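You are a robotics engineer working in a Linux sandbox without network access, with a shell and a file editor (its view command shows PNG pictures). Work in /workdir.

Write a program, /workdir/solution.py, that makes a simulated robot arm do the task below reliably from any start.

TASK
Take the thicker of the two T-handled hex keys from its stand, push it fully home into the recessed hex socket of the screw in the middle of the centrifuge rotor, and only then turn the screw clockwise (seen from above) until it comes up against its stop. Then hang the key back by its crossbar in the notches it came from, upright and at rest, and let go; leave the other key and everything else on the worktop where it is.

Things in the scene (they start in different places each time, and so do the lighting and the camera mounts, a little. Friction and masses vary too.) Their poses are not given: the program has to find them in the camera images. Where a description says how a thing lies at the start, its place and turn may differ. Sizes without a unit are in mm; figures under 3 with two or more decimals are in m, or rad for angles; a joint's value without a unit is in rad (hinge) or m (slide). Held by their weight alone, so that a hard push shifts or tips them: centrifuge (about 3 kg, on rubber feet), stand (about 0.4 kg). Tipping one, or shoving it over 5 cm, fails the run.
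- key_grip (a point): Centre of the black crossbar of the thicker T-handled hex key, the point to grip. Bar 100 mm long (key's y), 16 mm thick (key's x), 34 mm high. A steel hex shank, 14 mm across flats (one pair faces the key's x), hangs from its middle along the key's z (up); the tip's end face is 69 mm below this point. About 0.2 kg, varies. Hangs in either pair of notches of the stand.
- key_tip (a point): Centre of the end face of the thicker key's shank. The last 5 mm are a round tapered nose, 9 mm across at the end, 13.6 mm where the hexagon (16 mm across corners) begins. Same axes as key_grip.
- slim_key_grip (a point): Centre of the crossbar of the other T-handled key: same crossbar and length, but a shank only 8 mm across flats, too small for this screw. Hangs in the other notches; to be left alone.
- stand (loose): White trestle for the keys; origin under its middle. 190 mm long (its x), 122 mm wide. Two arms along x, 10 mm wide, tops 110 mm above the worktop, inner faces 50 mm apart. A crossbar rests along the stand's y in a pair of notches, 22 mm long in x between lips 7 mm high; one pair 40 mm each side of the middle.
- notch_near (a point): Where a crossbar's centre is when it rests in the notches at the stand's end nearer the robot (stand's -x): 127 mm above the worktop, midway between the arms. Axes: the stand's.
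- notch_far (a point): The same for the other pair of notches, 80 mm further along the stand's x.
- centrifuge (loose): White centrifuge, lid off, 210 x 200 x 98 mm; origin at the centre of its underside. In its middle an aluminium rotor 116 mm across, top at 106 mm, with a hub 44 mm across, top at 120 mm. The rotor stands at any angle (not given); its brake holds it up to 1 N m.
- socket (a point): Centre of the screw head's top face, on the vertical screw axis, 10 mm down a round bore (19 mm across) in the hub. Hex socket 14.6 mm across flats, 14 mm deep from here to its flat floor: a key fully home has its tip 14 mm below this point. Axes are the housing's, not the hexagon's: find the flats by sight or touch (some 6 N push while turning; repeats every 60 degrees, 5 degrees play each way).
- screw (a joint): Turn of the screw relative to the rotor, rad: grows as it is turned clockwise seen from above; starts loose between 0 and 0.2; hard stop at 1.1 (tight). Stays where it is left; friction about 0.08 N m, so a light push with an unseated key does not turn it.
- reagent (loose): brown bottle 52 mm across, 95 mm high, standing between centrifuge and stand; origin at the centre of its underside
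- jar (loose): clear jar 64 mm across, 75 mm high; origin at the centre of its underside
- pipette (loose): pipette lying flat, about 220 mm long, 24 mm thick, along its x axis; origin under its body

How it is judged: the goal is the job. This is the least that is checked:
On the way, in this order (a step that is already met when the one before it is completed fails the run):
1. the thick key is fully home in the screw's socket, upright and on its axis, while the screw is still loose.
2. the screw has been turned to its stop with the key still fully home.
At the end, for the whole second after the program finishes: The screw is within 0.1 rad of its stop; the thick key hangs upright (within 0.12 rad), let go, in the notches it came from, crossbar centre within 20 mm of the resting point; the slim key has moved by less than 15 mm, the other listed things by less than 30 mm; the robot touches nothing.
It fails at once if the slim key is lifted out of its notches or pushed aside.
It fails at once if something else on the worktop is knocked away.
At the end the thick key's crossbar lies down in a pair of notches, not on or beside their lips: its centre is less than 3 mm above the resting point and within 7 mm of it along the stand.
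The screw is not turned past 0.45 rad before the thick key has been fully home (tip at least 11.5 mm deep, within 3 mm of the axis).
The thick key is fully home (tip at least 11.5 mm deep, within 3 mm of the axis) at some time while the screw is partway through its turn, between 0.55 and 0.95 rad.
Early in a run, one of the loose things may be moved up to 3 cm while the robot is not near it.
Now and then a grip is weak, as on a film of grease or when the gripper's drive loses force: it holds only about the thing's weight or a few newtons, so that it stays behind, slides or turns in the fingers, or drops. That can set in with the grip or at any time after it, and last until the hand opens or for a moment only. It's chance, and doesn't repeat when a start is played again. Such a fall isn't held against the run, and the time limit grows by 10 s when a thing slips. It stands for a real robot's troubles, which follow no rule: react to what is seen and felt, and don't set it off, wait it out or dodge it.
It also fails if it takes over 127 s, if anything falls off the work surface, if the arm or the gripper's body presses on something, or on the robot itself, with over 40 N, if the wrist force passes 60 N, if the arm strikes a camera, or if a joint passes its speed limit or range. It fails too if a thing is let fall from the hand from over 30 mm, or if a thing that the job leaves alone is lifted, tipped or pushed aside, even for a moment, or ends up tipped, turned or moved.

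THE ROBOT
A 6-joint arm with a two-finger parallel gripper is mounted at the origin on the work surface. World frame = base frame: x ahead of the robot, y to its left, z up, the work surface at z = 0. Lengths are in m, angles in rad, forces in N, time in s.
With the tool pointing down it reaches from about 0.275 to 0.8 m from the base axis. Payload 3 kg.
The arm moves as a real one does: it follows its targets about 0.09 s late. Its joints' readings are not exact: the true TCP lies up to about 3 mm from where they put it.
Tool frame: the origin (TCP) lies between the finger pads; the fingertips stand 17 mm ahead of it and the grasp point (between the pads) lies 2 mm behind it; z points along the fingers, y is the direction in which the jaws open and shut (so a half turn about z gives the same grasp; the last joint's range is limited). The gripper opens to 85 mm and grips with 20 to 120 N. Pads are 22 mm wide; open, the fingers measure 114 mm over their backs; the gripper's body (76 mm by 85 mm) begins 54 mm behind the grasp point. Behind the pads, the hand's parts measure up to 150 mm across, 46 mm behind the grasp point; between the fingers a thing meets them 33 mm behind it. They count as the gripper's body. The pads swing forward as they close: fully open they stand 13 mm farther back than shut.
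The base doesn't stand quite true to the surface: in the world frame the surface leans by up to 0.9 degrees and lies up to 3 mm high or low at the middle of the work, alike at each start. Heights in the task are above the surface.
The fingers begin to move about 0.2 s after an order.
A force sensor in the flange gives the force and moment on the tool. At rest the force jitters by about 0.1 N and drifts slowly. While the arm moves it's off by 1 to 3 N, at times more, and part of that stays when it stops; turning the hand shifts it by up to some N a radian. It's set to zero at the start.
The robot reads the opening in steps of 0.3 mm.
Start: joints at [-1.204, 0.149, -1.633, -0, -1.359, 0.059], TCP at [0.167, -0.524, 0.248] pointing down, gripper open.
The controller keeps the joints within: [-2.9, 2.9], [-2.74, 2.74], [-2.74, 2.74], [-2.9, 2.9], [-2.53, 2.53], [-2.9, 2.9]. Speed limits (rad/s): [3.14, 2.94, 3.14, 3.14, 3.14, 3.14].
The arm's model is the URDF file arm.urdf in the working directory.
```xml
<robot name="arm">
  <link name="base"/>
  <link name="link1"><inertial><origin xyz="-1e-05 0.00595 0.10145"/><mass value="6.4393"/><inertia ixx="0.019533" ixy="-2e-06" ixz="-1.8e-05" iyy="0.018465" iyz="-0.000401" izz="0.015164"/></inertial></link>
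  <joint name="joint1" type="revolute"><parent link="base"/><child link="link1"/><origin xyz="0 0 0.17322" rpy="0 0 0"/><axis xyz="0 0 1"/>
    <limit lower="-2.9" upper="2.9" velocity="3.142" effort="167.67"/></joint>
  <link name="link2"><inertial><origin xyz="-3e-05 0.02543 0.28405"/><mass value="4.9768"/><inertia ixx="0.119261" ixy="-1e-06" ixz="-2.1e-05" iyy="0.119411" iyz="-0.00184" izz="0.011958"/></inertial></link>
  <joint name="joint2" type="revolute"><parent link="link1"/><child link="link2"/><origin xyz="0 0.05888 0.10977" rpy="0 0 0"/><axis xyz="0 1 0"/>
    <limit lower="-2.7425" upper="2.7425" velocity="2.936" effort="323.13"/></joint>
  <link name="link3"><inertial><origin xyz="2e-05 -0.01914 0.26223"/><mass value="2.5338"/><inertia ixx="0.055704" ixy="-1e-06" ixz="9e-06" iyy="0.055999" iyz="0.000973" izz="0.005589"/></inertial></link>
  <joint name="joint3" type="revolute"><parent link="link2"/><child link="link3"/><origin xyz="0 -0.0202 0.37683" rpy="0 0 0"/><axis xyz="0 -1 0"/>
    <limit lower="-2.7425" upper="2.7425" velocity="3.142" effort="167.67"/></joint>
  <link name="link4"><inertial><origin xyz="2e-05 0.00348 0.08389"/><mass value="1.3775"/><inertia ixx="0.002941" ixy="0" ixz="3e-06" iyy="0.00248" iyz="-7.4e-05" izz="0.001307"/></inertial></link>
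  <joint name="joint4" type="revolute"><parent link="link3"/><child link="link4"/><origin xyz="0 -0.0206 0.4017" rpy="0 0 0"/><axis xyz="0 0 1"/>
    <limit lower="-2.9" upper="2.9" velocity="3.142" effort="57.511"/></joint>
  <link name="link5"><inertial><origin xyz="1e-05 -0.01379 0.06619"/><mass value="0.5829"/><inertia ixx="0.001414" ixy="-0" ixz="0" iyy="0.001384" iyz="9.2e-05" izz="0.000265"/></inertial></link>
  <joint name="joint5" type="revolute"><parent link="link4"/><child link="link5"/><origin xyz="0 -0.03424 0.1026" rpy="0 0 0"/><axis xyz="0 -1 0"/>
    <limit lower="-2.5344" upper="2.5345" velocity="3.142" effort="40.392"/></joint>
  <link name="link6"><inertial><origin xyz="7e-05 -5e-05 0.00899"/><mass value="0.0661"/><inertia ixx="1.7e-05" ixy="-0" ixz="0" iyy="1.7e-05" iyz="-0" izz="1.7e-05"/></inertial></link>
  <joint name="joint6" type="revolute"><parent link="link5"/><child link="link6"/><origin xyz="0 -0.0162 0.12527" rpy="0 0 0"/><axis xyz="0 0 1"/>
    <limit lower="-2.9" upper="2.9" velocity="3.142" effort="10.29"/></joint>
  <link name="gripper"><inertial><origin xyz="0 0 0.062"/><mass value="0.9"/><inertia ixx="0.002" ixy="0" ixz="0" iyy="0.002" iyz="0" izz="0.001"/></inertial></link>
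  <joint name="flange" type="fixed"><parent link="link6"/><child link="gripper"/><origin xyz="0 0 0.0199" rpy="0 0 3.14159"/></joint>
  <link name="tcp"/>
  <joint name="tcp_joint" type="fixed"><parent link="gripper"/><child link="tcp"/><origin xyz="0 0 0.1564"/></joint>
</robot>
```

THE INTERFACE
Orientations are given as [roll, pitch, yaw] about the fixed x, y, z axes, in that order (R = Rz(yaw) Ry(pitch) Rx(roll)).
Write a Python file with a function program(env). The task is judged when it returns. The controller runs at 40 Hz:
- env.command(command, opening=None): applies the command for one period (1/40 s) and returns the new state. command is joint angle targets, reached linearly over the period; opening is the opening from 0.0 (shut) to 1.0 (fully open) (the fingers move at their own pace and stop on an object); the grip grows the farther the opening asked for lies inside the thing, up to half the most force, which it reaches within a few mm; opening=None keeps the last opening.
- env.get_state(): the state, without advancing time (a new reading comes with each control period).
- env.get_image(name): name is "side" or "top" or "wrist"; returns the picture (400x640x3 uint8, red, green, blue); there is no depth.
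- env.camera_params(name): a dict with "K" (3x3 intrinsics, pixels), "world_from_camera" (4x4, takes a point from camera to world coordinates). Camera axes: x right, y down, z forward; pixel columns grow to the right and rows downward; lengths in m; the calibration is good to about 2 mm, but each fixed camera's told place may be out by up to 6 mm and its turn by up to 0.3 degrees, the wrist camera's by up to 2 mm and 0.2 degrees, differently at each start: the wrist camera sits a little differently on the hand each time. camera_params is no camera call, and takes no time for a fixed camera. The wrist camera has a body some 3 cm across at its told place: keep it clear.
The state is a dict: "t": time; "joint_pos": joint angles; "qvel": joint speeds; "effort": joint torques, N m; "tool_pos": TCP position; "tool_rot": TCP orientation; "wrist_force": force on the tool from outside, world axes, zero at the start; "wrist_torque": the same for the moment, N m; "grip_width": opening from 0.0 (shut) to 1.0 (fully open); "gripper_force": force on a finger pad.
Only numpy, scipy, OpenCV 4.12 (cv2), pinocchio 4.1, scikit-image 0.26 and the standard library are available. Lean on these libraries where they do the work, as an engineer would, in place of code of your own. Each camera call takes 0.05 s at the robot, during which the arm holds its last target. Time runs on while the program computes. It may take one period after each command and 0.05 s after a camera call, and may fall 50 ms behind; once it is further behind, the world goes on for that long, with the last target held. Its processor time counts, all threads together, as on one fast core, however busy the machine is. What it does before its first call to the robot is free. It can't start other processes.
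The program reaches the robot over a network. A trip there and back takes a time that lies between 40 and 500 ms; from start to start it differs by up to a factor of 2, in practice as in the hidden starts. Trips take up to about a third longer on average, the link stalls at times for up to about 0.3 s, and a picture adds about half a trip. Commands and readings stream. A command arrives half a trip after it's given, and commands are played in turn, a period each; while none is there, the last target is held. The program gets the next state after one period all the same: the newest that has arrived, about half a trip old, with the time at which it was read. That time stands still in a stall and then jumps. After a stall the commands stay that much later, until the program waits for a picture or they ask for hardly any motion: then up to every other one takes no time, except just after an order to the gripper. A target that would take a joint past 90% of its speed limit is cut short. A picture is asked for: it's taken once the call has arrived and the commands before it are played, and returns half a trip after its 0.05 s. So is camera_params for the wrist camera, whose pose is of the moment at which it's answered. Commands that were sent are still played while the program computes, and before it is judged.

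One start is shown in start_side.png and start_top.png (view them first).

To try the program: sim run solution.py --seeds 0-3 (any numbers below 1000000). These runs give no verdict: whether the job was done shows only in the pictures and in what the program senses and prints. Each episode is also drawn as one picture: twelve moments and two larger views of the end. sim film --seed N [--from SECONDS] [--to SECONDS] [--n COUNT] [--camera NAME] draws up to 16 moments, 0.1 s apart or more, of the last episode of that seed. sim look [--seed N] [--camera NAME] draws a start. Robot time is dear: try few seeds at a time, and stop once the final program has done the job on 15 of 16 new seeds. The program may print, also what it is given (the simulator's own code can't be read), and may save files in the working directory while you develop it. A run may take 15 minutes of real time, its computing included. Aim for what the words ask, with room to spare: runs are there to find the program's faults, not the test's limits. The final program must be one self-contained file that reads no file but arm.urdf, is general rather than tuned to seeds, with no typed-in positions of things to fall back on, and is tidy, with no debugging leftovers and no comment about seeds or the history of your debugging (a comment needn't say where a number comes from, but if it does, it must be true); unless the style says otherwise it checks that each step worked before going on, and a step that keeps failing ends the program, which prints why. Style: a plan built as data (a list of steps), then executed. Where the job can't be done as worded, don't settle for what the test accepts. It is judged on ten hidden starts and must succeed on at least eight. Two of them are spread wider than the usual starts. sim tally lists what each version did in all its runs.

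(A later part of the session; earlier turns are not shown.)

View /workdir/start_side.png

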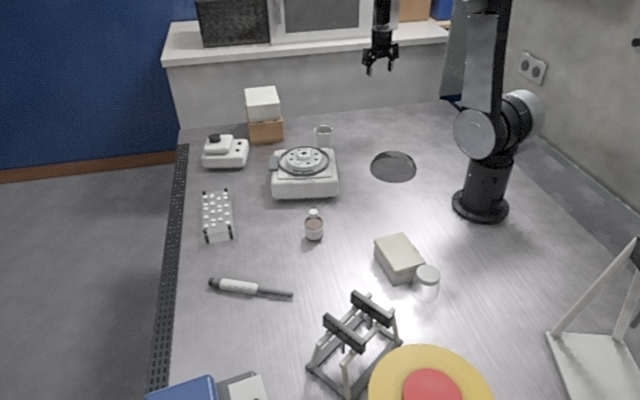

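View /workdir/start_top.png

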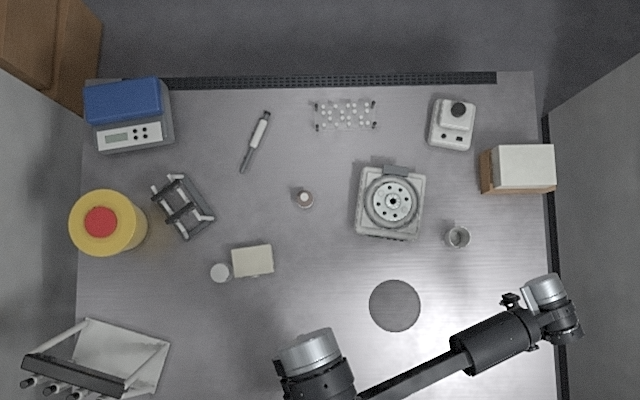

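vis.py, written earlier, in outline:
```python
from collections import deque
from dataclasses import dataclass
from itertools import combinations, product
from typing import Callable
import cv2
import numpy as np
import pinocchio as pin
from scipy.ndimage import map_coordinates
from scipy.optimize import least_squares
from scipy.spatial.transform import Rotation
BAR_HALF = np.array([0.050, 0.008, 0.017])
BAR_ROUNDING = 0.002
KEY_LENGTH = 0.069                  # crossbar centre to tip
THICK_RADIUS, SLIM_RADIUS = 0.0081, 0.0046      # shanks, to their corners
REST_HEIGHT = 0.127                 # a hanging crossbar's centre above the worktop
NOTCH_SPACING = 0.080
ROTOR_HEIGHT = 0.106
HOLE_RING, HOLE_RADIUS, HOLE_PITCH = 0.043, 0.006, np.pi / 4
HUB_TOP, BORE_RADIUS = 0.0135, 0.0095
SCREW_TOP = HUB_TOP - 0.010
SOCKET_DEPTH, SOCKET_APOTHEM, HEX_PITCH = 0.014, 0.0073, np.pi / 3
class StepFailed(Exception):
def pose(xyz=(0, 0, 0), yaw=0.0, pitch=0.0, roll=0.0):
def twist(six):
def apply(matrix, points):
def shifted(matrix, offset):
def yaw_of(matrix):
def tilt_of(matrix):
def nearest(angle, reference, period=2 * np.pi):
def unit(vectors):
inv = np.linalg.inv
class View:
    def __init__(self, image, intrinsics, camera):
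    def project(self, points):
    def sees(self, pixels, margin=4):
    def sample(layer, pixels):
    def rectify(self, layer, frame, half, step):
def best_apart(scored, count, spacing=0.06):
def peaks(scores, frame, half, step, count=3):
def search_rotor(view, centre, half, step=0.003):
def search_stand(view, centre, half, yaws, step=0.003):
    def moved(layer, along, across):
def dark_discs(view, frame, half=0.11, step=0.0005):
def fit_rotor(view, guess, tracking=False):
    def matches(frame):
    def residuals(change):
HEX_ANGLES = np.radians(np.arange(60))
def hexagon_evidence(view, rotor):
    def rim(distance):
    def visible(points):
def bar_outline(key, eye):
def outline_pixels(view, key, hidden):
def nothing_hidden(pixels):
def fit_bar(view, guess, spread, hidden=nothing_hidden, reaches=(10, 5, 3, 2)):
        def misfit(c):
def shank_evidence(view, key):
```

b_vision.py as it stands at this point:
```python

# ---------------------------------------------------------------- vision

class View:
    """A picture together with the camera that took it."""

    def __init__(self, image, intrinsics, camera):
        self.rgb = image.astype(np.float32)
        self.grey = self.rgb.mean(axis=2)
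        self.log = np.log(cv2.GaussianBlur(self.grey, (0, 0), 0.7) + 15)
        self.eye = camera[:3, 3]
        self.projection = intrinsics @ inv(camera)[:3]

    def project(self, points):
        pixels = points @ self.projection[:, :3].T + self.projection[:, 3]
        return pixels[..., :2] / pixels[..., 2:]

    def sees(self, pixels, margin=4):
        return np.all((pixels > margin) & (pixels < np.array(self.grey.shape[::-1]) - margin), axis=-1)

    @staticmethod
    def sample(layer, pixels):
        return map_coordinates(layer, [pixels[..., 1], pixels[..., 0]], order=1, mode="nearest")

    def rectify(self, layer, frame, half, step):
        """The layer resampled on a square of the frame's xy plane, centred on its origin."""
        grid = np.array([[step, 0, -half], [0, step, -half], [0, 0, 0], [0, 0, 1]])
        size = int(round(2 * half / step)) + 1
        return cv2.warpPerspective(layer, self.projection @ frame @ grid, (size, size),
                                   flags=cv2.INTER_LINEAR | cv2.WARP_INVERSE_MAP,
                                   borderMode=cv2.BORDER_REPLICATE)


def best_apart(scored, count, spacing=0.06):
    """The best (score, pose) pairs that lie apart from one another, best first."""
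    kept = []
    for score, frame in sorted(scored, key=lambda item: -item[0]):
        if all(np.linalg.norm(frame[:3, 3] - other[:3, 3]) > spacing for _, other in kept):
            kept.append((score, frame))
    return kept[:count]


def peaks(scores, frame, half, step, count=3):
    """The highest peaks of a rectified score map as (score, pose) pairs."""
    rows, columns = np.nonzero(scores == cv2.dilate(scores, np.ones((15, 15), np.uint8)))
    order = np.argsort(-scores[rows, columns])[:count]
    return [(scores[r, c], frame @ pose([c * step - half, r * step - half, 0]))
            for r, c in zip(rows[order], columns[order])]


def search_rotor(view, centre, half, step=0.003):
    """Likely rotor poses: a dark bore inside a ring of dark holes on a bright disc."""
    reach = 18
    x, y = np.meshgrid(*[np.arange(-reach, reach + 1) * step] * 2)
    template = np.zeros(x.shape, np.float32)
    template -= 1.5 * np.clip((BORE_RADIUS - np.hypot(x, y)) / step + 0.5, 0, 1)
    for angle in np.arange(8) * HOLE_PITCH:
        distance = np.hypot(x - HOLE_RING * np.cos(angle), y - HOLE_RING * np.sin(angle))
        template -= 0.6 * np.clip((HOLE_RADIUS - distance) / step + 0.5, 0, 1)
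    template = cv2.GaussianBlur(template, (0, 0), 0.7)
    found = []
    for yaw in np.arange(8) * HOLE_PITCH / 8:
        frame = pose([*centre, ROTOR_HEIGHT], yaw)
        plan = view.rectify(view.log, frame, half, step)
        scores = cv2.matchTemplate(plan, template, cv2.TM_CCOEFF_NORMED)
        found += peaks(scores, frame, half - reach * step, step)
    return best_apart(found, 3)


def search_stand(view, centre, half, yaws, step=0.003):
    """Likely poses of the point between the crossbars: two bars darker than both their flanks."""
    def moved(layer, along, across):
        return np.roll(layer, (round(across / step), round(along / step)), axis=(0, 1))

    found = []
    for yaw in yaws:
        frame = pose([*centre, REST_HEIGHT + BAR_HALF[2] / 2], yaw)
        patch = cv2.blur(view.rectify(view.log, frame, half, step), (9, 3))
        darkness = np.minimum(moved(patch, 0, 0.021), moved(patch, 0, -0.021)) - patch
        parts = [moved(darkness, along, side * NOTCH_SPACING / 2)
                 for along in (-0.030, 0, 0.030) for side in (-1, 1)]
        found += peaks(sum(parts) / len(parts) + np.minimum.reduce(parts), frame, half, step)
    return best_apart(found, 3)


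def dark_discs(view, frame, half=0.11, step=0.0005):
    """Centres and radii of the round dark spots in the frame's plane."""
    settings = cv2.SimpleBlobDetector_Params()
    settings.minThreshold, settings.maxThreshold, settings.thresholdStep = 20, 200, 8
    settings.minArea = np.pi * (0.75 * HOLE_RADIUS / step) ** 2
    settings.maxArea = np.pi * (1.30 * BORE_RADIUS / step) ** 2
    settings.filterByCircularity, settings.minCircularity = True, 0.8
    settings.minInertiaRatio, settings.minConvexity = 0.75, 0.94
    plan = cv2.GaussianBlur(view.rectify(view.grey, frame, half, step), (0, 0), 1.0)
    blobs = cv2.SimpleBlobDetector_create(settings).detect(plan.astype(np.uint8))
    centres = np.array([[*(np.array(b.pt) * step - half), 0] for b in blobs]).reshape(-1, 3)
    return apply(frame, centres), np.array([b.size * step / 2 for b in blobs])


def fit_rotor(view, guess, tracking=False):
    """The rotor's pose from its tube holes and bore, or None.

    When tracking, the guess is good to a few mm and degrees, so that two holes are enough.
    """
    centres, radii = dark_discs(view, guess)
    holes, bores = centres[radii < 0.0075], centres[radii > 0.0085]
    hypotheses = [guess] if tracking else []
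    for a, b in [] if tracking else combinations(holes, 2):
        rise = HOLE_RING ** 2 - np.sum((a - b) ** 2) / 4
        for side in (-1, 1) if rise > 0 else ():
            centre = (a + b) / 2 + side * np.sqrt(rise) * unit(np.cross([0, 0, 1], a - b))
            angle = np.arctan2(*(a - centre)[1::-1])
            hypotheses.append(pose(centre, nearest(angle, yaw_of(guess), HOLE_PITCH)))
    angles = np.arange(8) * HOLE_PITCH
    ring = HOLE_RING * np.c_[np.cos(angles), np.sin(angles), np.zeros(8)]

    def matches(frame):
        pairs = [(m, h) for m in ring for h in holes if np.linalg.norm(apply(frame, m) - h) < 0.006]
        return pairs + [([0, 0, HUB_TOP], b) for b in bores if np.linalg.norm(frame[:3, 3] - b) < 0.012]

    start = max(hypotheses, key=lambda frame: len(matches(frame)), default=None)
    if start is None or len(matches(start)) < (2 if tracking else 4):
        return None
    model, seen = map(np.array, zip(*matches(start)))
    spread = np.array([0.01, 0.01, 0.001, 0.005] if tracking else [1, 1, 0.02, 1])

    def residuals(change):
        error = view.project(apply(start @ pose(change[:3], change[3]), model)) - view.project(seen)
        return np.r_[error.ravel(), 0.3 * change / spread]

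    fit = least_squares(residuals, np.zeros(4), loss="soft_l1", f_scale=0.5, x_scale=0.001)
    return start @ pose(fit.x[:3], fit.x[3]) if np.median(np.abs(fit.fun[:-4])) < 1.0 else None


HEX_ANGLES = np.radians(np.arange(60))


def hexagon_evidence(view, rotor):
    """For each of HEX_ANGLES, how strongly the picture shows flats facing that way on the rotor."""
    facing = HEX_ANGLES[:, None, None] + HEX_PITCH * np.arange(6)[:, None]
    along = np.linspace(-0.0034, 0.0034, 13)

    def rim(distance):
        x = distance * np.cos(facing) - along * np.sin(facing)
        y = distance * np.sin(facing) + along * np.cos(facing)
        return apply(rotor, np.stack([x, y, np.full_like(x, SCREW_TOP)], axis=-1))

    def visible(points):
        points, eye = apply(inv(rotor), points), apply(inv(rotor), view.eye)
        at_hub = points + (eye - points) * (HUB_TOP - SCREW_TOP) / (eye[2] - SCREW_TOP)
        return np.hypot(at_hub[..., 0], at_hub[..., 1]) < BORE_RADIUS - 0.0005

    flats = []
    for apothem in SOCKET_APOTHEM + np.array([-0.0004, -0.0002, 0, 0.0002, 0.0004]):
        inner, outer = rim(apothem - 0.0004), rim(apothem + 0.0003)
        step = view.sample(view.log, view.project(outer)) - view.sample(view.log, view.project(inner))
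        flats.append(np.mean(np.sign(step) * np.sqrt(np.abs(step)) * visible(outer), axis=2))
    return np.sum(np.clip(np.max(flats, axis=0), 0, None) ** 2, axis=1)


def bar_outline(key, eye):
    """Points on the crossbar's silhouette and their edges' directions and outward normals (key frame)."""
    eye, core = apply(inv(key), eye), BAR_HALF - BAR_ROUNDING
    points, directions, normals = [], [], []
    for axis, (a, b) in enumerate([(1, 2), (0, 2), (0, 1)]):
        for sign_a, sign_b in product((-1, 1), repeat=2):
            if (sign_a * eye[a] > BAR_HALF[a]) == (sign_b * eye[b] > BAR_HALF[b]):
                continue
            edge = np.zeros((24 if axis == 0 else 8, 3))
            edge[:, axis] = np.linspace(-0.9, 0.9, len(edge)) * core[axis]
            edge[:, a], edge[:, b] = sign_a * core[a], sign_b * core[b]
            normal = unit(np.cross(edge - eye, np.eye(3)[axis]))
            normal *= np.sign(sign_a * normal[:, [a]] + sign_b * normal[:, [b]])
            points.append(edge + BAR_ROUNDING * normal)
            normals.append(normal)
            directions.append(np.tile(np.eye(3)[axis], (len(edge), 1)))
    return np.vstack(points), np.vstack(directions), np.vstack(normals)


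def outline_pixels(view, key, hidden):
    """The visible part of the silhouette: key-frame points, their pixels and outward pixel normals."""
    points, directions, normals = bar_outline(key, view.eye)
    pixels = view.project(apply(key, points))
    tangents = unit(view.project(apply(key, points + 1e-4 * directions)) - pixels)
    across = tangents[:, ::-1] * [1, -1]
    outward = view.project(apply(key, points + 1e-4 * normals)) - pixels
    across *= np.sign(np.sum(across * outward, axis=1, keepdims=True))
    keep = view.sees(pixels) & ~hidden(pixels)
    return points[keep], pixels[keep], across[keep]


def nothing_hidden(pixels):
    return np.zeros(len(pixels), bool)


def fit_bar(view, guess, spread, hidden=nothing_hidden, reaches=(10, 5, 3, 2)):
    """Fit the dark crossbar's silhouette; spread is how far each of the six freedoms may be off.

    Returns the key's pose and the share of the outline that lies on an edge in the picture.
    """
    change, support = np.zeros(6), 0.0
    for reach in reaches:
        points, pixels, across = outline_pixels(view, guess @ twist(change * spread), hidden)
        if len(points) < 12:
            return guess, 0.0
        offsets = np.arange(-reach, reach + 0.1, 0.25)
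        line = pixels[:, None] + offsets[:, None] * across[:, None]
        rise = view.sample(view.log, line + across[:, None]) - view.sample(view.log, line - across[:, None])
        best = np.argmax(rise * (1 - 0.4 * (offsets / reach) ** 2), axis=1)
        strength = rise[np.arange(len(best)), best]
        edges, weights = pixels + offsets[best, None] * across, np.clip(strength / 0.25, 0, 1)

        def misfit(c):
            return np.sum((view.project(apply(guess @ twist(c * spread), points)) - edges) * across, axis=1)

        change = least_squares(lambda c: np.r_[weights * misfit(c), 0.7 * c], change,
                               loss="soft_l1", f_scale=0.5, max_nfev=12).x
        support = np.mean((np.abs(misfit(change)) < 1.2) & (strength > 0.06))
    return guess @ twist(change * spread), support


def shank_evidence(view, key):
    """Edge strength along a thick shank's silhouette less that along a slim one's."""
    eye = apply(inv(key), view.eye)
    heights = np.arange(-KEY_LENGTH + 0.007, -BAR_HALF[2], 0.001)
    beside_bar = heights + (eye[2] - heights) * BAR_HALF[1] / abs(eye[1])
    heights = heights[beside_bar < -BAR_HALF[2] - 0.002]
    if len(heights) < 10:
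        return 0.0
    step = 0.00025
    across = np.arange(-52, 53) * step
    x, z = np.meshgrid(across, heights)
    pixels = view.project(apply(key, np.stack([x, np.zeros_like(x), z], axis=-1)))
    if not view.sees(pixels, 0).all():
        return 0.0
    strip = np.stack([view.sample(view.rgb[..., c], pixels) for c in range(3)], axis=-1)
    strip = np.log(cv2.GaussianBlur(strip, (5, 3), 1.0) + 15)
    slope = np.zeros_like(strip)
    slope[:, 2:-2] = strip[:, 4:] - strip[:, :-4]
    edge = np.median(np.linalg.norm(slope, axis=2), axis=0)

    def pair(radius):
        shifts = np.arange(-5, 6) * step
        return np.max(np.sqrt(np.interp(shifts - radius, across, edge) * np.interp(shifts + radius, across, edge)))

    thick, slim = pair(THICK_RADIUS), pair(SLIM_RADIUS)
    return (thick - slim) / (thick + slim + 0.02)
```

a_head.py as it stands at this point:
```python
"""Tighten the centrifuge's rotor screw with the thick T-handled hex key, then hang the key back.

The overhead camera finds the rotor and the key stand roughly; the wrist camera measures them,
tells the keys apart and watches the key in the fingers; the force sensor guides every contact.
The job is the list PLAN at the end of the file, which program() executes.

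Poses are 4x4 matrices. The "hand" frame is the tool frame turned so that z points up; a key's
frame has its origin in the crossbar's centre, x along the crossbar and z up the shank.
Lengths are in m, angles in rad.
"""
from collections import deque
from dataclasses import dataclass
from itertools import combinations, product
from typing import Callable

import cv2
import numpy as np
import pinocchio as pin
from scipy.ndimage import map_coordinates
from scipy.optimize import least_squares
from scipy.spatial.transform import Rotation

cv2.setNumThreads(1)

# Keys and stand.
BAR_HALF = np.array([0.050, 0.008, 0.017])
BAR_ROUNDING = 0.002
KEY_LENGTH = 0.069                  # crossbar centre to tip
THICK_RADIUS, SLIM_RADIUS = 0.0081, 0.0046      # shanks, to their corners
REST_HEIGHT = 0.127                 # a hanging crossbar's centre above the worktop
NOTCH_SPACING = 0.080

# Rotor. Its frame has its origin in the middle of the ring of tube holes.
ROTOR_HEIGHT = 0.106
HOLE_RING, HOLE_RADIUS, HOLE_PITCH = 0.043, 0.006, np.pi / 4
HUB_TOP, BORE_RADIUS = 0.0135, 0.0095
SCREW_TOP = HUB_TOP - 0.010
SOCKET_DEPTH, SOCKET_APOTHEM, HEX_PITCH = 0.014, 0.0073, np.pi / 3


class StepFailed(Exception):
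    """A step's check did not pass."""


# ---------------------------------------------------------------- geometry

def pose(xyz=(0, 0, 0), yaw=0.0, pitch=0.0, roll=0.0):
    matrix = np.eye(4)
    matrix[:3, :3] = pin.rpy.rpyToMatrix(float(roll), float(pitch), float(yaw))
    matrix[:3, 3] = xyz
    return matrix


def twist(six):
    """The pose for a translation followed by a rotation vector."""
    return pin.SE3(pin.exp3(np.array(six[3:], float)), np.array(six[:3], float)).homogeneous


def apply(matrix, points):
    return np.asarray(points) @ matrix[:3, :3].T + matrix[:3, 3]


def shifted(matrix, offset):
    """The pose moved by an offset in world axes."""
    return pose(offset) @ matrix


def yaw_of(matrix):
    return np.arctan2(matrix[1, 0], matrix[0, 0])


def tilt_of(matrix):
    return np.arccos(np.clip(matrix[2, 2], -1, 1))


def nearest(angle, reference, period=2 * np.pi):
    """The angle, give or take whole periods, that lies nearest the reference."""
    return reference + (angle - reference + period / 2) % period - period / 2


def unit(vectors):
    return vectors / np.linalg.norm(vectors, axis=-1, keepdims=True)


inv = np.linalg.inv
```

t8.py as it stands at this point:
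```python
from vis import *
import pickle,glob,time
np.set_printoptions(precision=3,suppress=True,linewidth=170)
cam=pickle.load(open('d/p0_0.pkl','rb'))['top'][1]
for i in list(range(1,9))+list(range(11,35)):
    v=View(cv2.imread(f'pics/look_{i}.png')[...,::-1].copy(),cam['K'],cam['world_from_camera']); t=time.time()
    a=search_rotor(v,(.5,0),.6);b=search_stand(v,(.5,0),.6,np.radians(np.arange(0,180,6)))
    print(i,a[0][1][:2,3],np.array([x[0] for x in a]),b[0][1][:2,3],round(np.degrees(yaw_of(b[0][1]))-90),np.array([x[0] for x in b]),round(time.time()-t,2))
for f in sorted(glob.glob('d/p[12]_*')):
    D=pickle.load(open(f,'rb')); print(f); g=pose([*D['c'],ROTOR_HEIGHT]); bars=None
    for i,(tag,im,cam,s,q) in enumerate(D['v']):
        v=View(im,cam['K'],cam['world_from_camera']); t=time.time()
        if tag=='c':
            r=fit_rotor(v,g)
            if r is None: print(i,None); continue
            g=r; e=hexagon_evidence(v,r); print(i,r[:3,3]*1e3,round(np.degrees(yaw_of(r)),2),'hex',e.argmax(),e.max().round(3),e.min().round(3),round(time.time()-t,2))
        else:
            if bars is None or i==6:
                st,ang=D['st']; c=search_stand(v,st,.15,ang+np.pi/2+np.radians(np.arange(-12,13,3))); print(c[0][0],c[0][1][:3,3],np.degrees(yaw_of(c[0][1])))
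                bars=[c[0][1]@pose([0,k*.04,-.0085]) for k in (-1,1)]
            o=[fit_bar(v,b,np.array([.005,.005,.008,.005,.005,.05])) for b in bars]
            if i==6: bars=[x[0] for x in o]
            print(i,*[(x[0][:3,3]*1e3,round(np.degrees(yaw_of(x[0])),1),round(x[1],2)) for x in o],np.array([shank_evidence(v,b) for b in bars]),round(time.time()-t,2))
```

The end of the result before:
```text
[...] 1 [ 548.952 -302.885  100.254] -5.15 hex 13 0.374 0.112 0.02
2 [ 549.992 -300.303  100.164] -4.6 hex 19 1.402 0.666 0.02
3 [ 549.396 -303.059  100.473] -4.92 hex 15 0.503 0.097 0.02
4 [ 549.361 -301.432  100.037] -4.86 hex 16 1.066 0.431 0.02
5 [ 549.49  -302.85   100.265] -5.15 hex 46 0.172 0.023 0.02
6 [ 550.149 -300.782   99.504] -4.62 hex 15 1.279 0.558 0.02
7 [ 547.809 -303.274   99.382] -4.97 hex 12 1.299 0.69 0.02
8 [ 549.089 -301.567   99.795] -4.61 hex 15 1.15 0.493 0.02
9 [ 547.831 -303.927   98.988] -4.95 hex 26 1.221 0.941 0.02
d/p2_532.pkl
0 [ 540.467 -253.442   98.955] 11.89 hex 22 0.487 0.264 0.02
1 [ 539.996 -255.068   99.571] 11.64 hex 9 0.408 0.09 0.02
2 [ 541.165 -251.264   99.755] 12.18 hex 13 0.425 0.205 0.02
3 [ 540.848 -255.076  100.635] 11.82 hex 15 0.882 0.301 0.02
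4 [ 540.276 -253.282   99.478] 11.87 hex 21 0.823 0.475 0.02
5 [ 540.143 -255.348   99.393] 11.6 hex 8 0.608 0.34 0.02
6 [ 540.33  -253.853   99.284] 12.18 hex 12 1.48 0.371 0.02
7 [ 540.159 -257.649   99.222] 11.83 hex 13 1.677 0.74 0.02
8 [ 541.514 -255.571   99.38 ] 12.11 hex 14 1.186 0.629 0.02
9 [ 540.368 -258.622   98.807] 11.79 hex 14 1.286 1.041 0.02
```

```bash
cd /workdir; cat > t9.py <<'E'
from vis import *
import pickle,glob,time
rows=[]
for f in sorted(glob.glob('d/p[12]_*')):
    D=pickle.load(open(f,'rb')); g=pose([*D['c'],ROTOR_HEIGHT]); row=[]
    for i in ([0,3,4,3,4] if 'p1' in f else [0,3,4,6,7]):
        tag,im,cam,s,q=D['v'][i]; v=View(im,cam['K'],cam['world_from_camera']); r=fit_rotor(v,g); g=r
        p=v.rectify(v.log,r@pose([0,0,SCREW_TOP]),.012,.000075); c=p[110:210,110:210].mean(); p=np.clip((p-c)*200+80,0,255).astype(np.uint8); p=cv2.cvtColor(p,8)
        cv2.circle(p,(160,160),97,(0,0,255),1); row.append(p)
    rows.append(np.hstack(row))
cv2.imwrite('m.png',np.vstack(rows))
E
python t9.py
```

View /workdir/m.png

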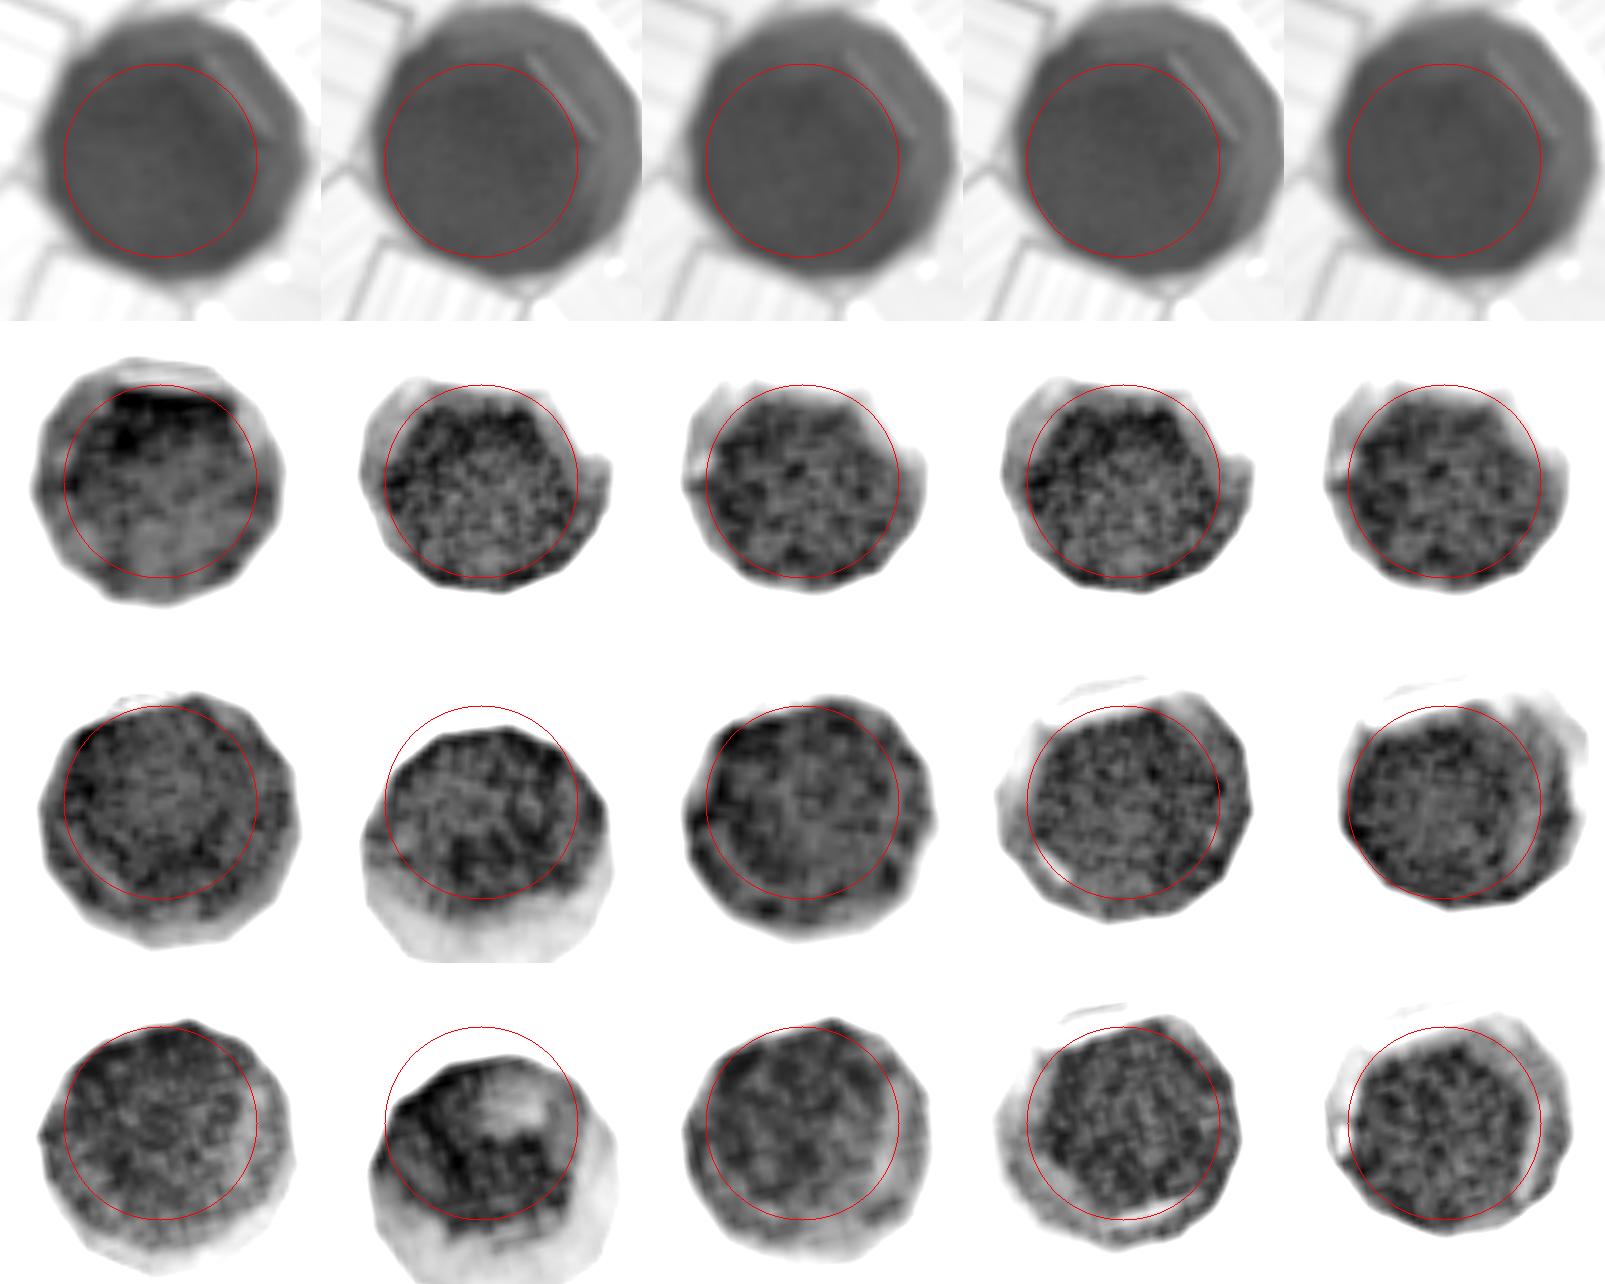

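```bash
cd /workdir; python - <<'E'
s=open('b_vision.py').read()
a=s.index("    flats = []"); b=s.index("def bar_outline")
s=s[:a]+'''    energy = np.zeros(len(HEX_ANGLES))
    for apothem in SOCKET_APOTHEM + np.linspace(-0.0007, 0.0007, 8):
        inner, outer = rim(apothem - 0.0002), rim(apothem + 0.0002)
        step = view.sample(view.log, view.project(outer)) - view.sample(view.log, view.project(inner))
        energy += np.sum(np.mean(np.tanh(step / 0.15) * visible(outer), axis=2) ** 2, axis=1)
    return energy


'''+s[b:]
s=s.replace("BORE_RADIUS - 0.0005","BORE_RADIUS - 0.0007").replace("np.linspace(-0.0034, 0.0034, 13)","np.linspace(-0.0038, 0.0038, 19)")
# top outline
s=s.replace('''def bar_outline(key, eye):
    """Points on the crossbar's silhouette and their edges' directions and outward normals (key frame)."""''','''def bar_outline(key, eye, top_face):
    """Points on the crossbar's silhouette, or round its top face, with their edges' directions and
    outward normals, all in the key's frame."""''')
s=s.replace('''            if (sign_a * eye[a] > BAR_HALF[a]) == (sign_b * eye[b] > BAR_HALF[b]):
                continue
''','''            silhouette = (sign_a * eye[a] > BAR_HALF[a]) != (sign_b * eye[b] > BAR_HALF[b])
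            if not (b == 2 and sign_b > 0 if top_face else silhouette):
                continue
''')
s=s.replace("normal *= np.sign(sign_a * normal[:, [a]] + sign_b * normal[:, [b]])","normal *= np.sign(sign_a * normal[:, [a]] + silhouette * sign_b * normal[:, [b]])")
s=s.replace("def outline_pixels(view, key, hidden):","def outline_pixels(view, key, top_face, hidden):").replace("bar_outline(key, view.eye)","bar_outline(key, view.eye, top_face)")
s=s.replace("def fit_bar(view, guess, spread, hidden","def fit_bar(view, guess, spread, top_face=True, hidden").replace("twist(change * spread), hidden)","twist(change * spread), top_face, hidden)")
s=s.replace('''    reach = 18
''','''    reach = 23
''').replace('''    template = cv2.GaussianBlur(template''','''    template -= 0.3 * np.clip((np.hypot(x, y) - 0.058) / step + 0.5, 0, 1)
    template = cv2.GaussianBlur(template''')
a=s.index("    found = []\n    for yaw in yaws"); b=s.index("def dark_discs")
s=s[:a]+'''    found = []
    for yaw in yaws:
        frame = pose([*centre, REST_HEIGHT + BAR_HALF[2] / 2], yaw)
        plan = view.rectify(view.log, frame, half, step)
        patch = cv2.blur(plan, (9, 3))
        darkness = np.minimum(moved(patch, 0, 0.021), moved(patch, 0, -0.021)) - patch
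        parts = [moved(darkness, along, side * NOTCH_SPACING / 2)
                 for along in (-0.030, 0, 0.030) for side in (-1, 1)]
        contrast = np.clip(sum(parts) / len(parts) + np.minimum.reduce(parts), 0, 1)
        likeness = np.pad(cv2.matchTemplate(plan, template, cv2.TM_CCOEFF_NORMED), reach)
        found += peaks(np.sqrt(contrast) * likeness, frame, half, step)
    return best_apart(found, 3)


'''+s[b:]
s=s.replace('''    def moved(layer, along, across):
        return np.roll(layer, (round(across / step), round(along / step)), axis=(0, 1))
''','''    def moved(layer, along, across):
        return np.roll(layer, (round(across / step), round(along / step)), axis=(0, 1))

    def band(distance, half_width):
        return np.clip((half_width - np.abs(distance)) / step + 0.5, 0, 1)

    reach = 24
    x, y = np.meshgrid(*[np.arange(-reach, reach + 1) * step] * 2)
    bars = band(np.abs(y) - NOTCH_SPACING / 2, BAR_HALF[1] + 0.001) * band(x, BAR_HALF[0])
    arms = band(np.abs(x) - ARM_OFFSET, 0.005)
    template = (0.5 * arms * (1 - bars) - bars).astype(np.float32)''')
s=s.replace("two bars darker than both their flanks.","two dark bars across two white arms.")
open('b_vision.py','w').write(s)
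s=open('a_head.py').read().replace("NOTCH_SPACING = 0.080\n","NOTCH_SPACING = 0.080\nARM_OFFSET = 0.030                  # from the stand's middle to the middle of each arm\n");open('a_head.py','w').write(s)
s=open('t8.py').read()
s=s.replace("            print(i,*[(x","""            im=im.copy()
            for x in o:
                for p in outline_pixels(v,x[0],True,nothing_hidden)[1]: cv2.circle(im,tuple(np.round(p).astype(int)),1,(255,0,0),-1)
            for b in bars:
                for r in (-.0081,.0081,-.0046,.0046):
                    for z in (-.062,-.04): cv2.circle(im,tuple(np.round(v.project(apply(b,[r,0,z]))).astype(int)),1,(0,255,0),-1)
            if i<9: out.append(im)
            print(i,*[(x""").replace("for f in sorted","out=[]\nfor f in sorted")+"cv2.imwrite('m.png',np.vstack([np.hstack(out[i:i+2]) for i in range(0,8,2)])[...,::-1])\n"
open('t8.py','w').write(s)
E
cat a_head.py b_vision.py > vis.py; python t8.py | sed 's/np.float64//g;s/array//g'
```

View /workdir/m.png

```text
1 [ 0.516 -0.288] [0.763 0.397 0.345] [0.633 0.234] -18 [0.662 0.259 0.22 ] 0.25
2 [ 0.506 -0.111] [0.755 0.391 0.382] [0.572 0.213] 0 [0.712 0.236 0.23 ] 0.24
3 [ 0.516 -0.251] [0.576 0.364 0.363] [0.418 0.259] 24 [0.663 0.235 0.22 ] 0.25
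4 [ 0.529 -0.31 ] [0.675 0.344 0.334] [0.579 0.287] -12 [0.411 0.193 0.18 ] 0.23
5 [ 0.434 -0.115] [0.784 0.35  0.35 ] [0.589 0.264] -18 [0.601 0.195 0.188] 0.25
6 [ 0.453 -0.26 ] [0.651 0.407 0.382] [0.437 0.372] -6 [0.503 0.281 0.209] 0.26
7 [ 0.597 -0.039] [0.707 0.422 0.356] [0.496 0.335] -30 [0.57  0.157 0.157] 0.25
8 [ 0.629 -0.188] [0.729 0.418 0.347] [0.488 0.231] -6 [0.501 0.21  0.191] 0.26
11 [ 0.499 -0.162] [0.75  0.427 0.388] [0.521 0.243] -42 [0.754 0.285 0.21 ] 0.25
12 [ 0.464 -0.281] [0.73  0.386 0.356] [0.475 0.356] 6 [0.6   0.273 0.166] 0.23
13 [ 0.481 -0.236] [0.787 0.384 0.35 ] [0.569 0.203] 6 [0.588 0.205 0.204] 0.27
14 [ 0.449 -0.24 ] [0.69  0.436 0.431] [0.48  0.179] -12 [0.697 0.273 0.269] 0.25
15 [ 0.461 -0.201] [0.737 0.349 0.326] [0.472 0.367] 42 [0.728 0.262 0.242] 0.24
16 [ 0.596 -0.106] [0.651 0.368 0.327] [0.515 0.284] -48 [0.494 0.18  0.171] 0.24
17 [ 0.55  -0.203] [0.713 0.421 0.316] [0.495 0.152] 12 [0.651 0.229 0.228] 0.25
18 [ 0.657 -0.113] [0.738 0.314 0.297] [0.454 0.288] 18 [0.591 0.196 0.191] 0.25
19 [ 0.548 -0.185] [0.715 0.404 0.358] [0.496 0.281] -6 [0.792 0.316 0.294] 0.24
20 [ 0.476 -0.302] [0.677 0.373 0.356] [0.596 0.183] 0 [0.562 0.186 0.18 ] 0.24
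21 [ 0.516 -0.202] [0.796 0.381 0.349] [0.432 0.391] -18 [0.677 0.179 0.166] 0.24
22 [ 0.558 -0.217] [0.774 0.38  0.347] [0.4   0.306] 30 [0.685 0.218 0.218] 0.24
23 [ 0.582 -0.284] [0.651 0.386 0.385] [0.522 0.182] -42 [0.7   0.211 0.2  ] 0.22
24 [ 0.464 -0.132] [0.629 0.31  0.305] [0.628 0.201] -54 [0.478 0.213 0.213] 0.24
25 [ 0.509 -0.21 ] [0.668 0.463 0.33 ] [0.524 0.373] 42 [0.697 0.526 0.244] 0.27
26 [ 0.512 -0.194] [0.791 0.352 0.318] [0.483 0.305] -18 [0.58  0.241 0.196] 0.27
27 [ 0.485 -0.284] [0.635 0.377 0.354] [0.61  0.277] 6 [0.475 0.231 0.203] 0.27
28 [ 0.581 -0.279] [0.698 0.313 0.305] [0.556 0.278] -6 [0.486 0.188 0.179] 0.26
29 [ 0.558 -0.12 ] [0.656 0.411 0.369] [0.509 0.222] 0 [0.668 0.257 0.214] 0.24
30 [ 0.568 -0.124] [0.7   0.409 0.361] [0.498 0.269] 12 [0.64  0.248 0.246] 0.26
31 [ 0.545 -0.198] [0.778 0.379 0.325] [0.582 0.299] 42 [0.751 0.337 0.27 ] 0.22
32 [ 0.593 -0.09 ] [0.706 0.344 0.327] [0.58  0.188] -18 [0.56  0.217 0.214] 0.23
33 [ 0.427 -0.206] [0.725 0.375 0.338] [0.568 0.231] -30 [0.62  0.278 0.221] 0.23
34 [ 0.427 -0.245] [0.742 0.402 0.384] [0.42  0.299] 6 [0.666 0.24  0.214] 0.24
d/p1_505.pkl
0 [ 537.063 -129.236  101.938] 2.96 hex 21 1.349 0.479 0.02
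1 None
2 None
3 [ 533.388 -131.947  101.255] 3.02 hex 21 1.799 0.455 0.02
4 [ 533.238 -131.921  102.549] 3.0 hex 21 1.147 0.418 0.02
0.5605781 [0.574 0.209 0.136] 89.99999999999999
5 (([612.875, 202.751, 120.375]), (90.7), (1.0)) (([532.012, 203.874, 121.38 ]), (91.0), (1.0)) [0. 0.] 0.04
0.43516472 [0.574 0.212 0.136] 95.99999999999999
6 (([614.23 , 216.613, 114.736]), (90.7), (0.77)) (([531.669, 203.505, 120.346]), (91.3), (1.0)) [0. 0.] 0.04
7 (([614.23 , 216.613, 114.736]), (90.7), 0.0) (([535.423, 204.219, 117.722]), (90.1), (0.89)) [ 0.165 -0.055] 0.02
8 (([622.91 , 211.962, 149.755]), (88.4), (0.36)) (([525.42 , 197.975, 116.358]), (92.7), (0.95)) [ 0.    -0.734] 0.04
9 (([614.23 , 216.613, 114.736]), (90.7), 0.0) (([531.961, 206.743, 117.03 ]), (91.5), (0.88)) [0. 0.] 0.02
10 (([612.006, 215.963, 114.787]), (91.0), (0.69)) (([533.691, 205.479, 124.016]), (92.7), (0.89)) [0.    0.042] 0.03
11 (([617.611, 211.079, 114.448]), (90.8), (0.88)) (([534.232, 204.895, 116.129]), (91.5), (0.88)) [0. 0.] 0.03
d/p1_523.pkl
0 [ 522.921 -299.769  100.009] 4.4 hex 34 9.154 3.808 0.02
1 None
2 [ 523.306 -319.145   99.369] 4.43 hex 34 12.426 5.271 0.02
3 [ 525.244 -319.631   99.259] 4.45 hex 32 13.248 8.251 0.02
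4 [ 525.405 -319.881  100.339] 4.44 hex 30 16.218 10.152 0.03
0.62111145 [0.627 0.223 0.136] 72.0
5 (([661.943, 203.788, 122.187]), (72.3), (1.0)) (([586.134, 235.193, 121.752]), (72.7), (0.92)) [0. 0.] 0.03
0.5720133 [0.628 0.225 0.136] 72.0
6 (([666.691, 213.993, 117.042]), (72.4), (0.81)) (([586.398, 235.161, 122.428]), (72.8), (0.98)) [0. 0.] 0.04
7 (([666.379, 214.344, 115.958]), (79.4), (0.4)) (([587.281, 234.65 , 119.746]), (72.1), (1.0)) [0.224 0.   ] 0.03
8 (([668.989, 209.897, 118.881]), (72.9), (0.42)) (([586.398, 235.161, 122.428]), (72.8), 0.0) [ 0.169 -0.792] 0.02
9 (([666.691, 213.993, 117.042]), (72.4), 0.0) (([585.543, 237.482, 122.796]), (73.0), (1.0)) [0. 0.] 0.02
10 (([667.612, 214.175, 120.6  ]), (72.4), (0.42)) (([584.296, 237.273, 123.531]), (73.9), (0.97)) [0.    0.168] 0.03
11 (([663.493, 211.243, 118.203]), (72.6), (0.98)) (([586.717, 240.607, 121.104]), (72.5), (0.98)) [0. 0.] 0.04
d/p2_529.pkl
0 [ 549.204 -301.922   99.529] -4.92 hex 18 6.786 1.677 0.03
1 [ 548.952 -302.885  100.254] -5.15 hex 11 2.698 0.877 0.02
2 [ 549.992 -300.303  100.164] -4.6 hex 15 11.993 6.498 0.02
3 [ 549.396 -303.059  100.473] -4.92 hex 14 4.139 0.956 0.03
4 [ 549.361 -301.432  100.037] -4.86 hex 19 8.534 3.324 0.03
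5 [ 549.49  -302.85   100.265] -5.15 hex 56 1.754 0.365 0.02
6 [ 550.149 -300.782   99.504] -4.62 hex 15 12.979 4.434 0.02
7 [ 547.809 -303.274   99.382] -4.97 hex 13 12.603 4.207 0.03
8 [ 549.089 -301.567   99.795] -4.61 hex 15 9.948 3.706 0.02
9 [ 547.831 -303.927   98.988] -4.95 hex 13 9.719 7.349 0.03
d/p2_532.pkl
0 [ 540.467 -253.442   98.955] 11.89 hex 17 3.317 1.071 0.03
1 [ 539.996 -255.068   99.571] 11.64 hex 13 2.989 0.703 0.02
2 [ 541.165 -251.264   99.755] 12.18 hex 15 2.79 1.48 0.02
3 [ 540.848 -255.076  100.635] 11.82 hex 13 7.355 2.737 0.03
4 [ 540.276 -253.282   99.478] 11.87 hex 17 5.259 3.148 0.03
5 [ 540.143 -255.348   99.393] 11.6 hex 12 5.565 2.63 0.03
6 [ 540.33  -253.853   99.284] 12.18 hex 12 13.346 2.916 0.02
7 [ 540.159 -257.649   99.222] 11.83 hex 12 14.639 4.182 0.02
8 [ 541.514 -255.571   99.38 ] 12.11 hex 14 12.654 6.98 0.03
9 [ 540.368 -258.622   98.807] 11.79 hex 12 9.169 6.246 0.03
```

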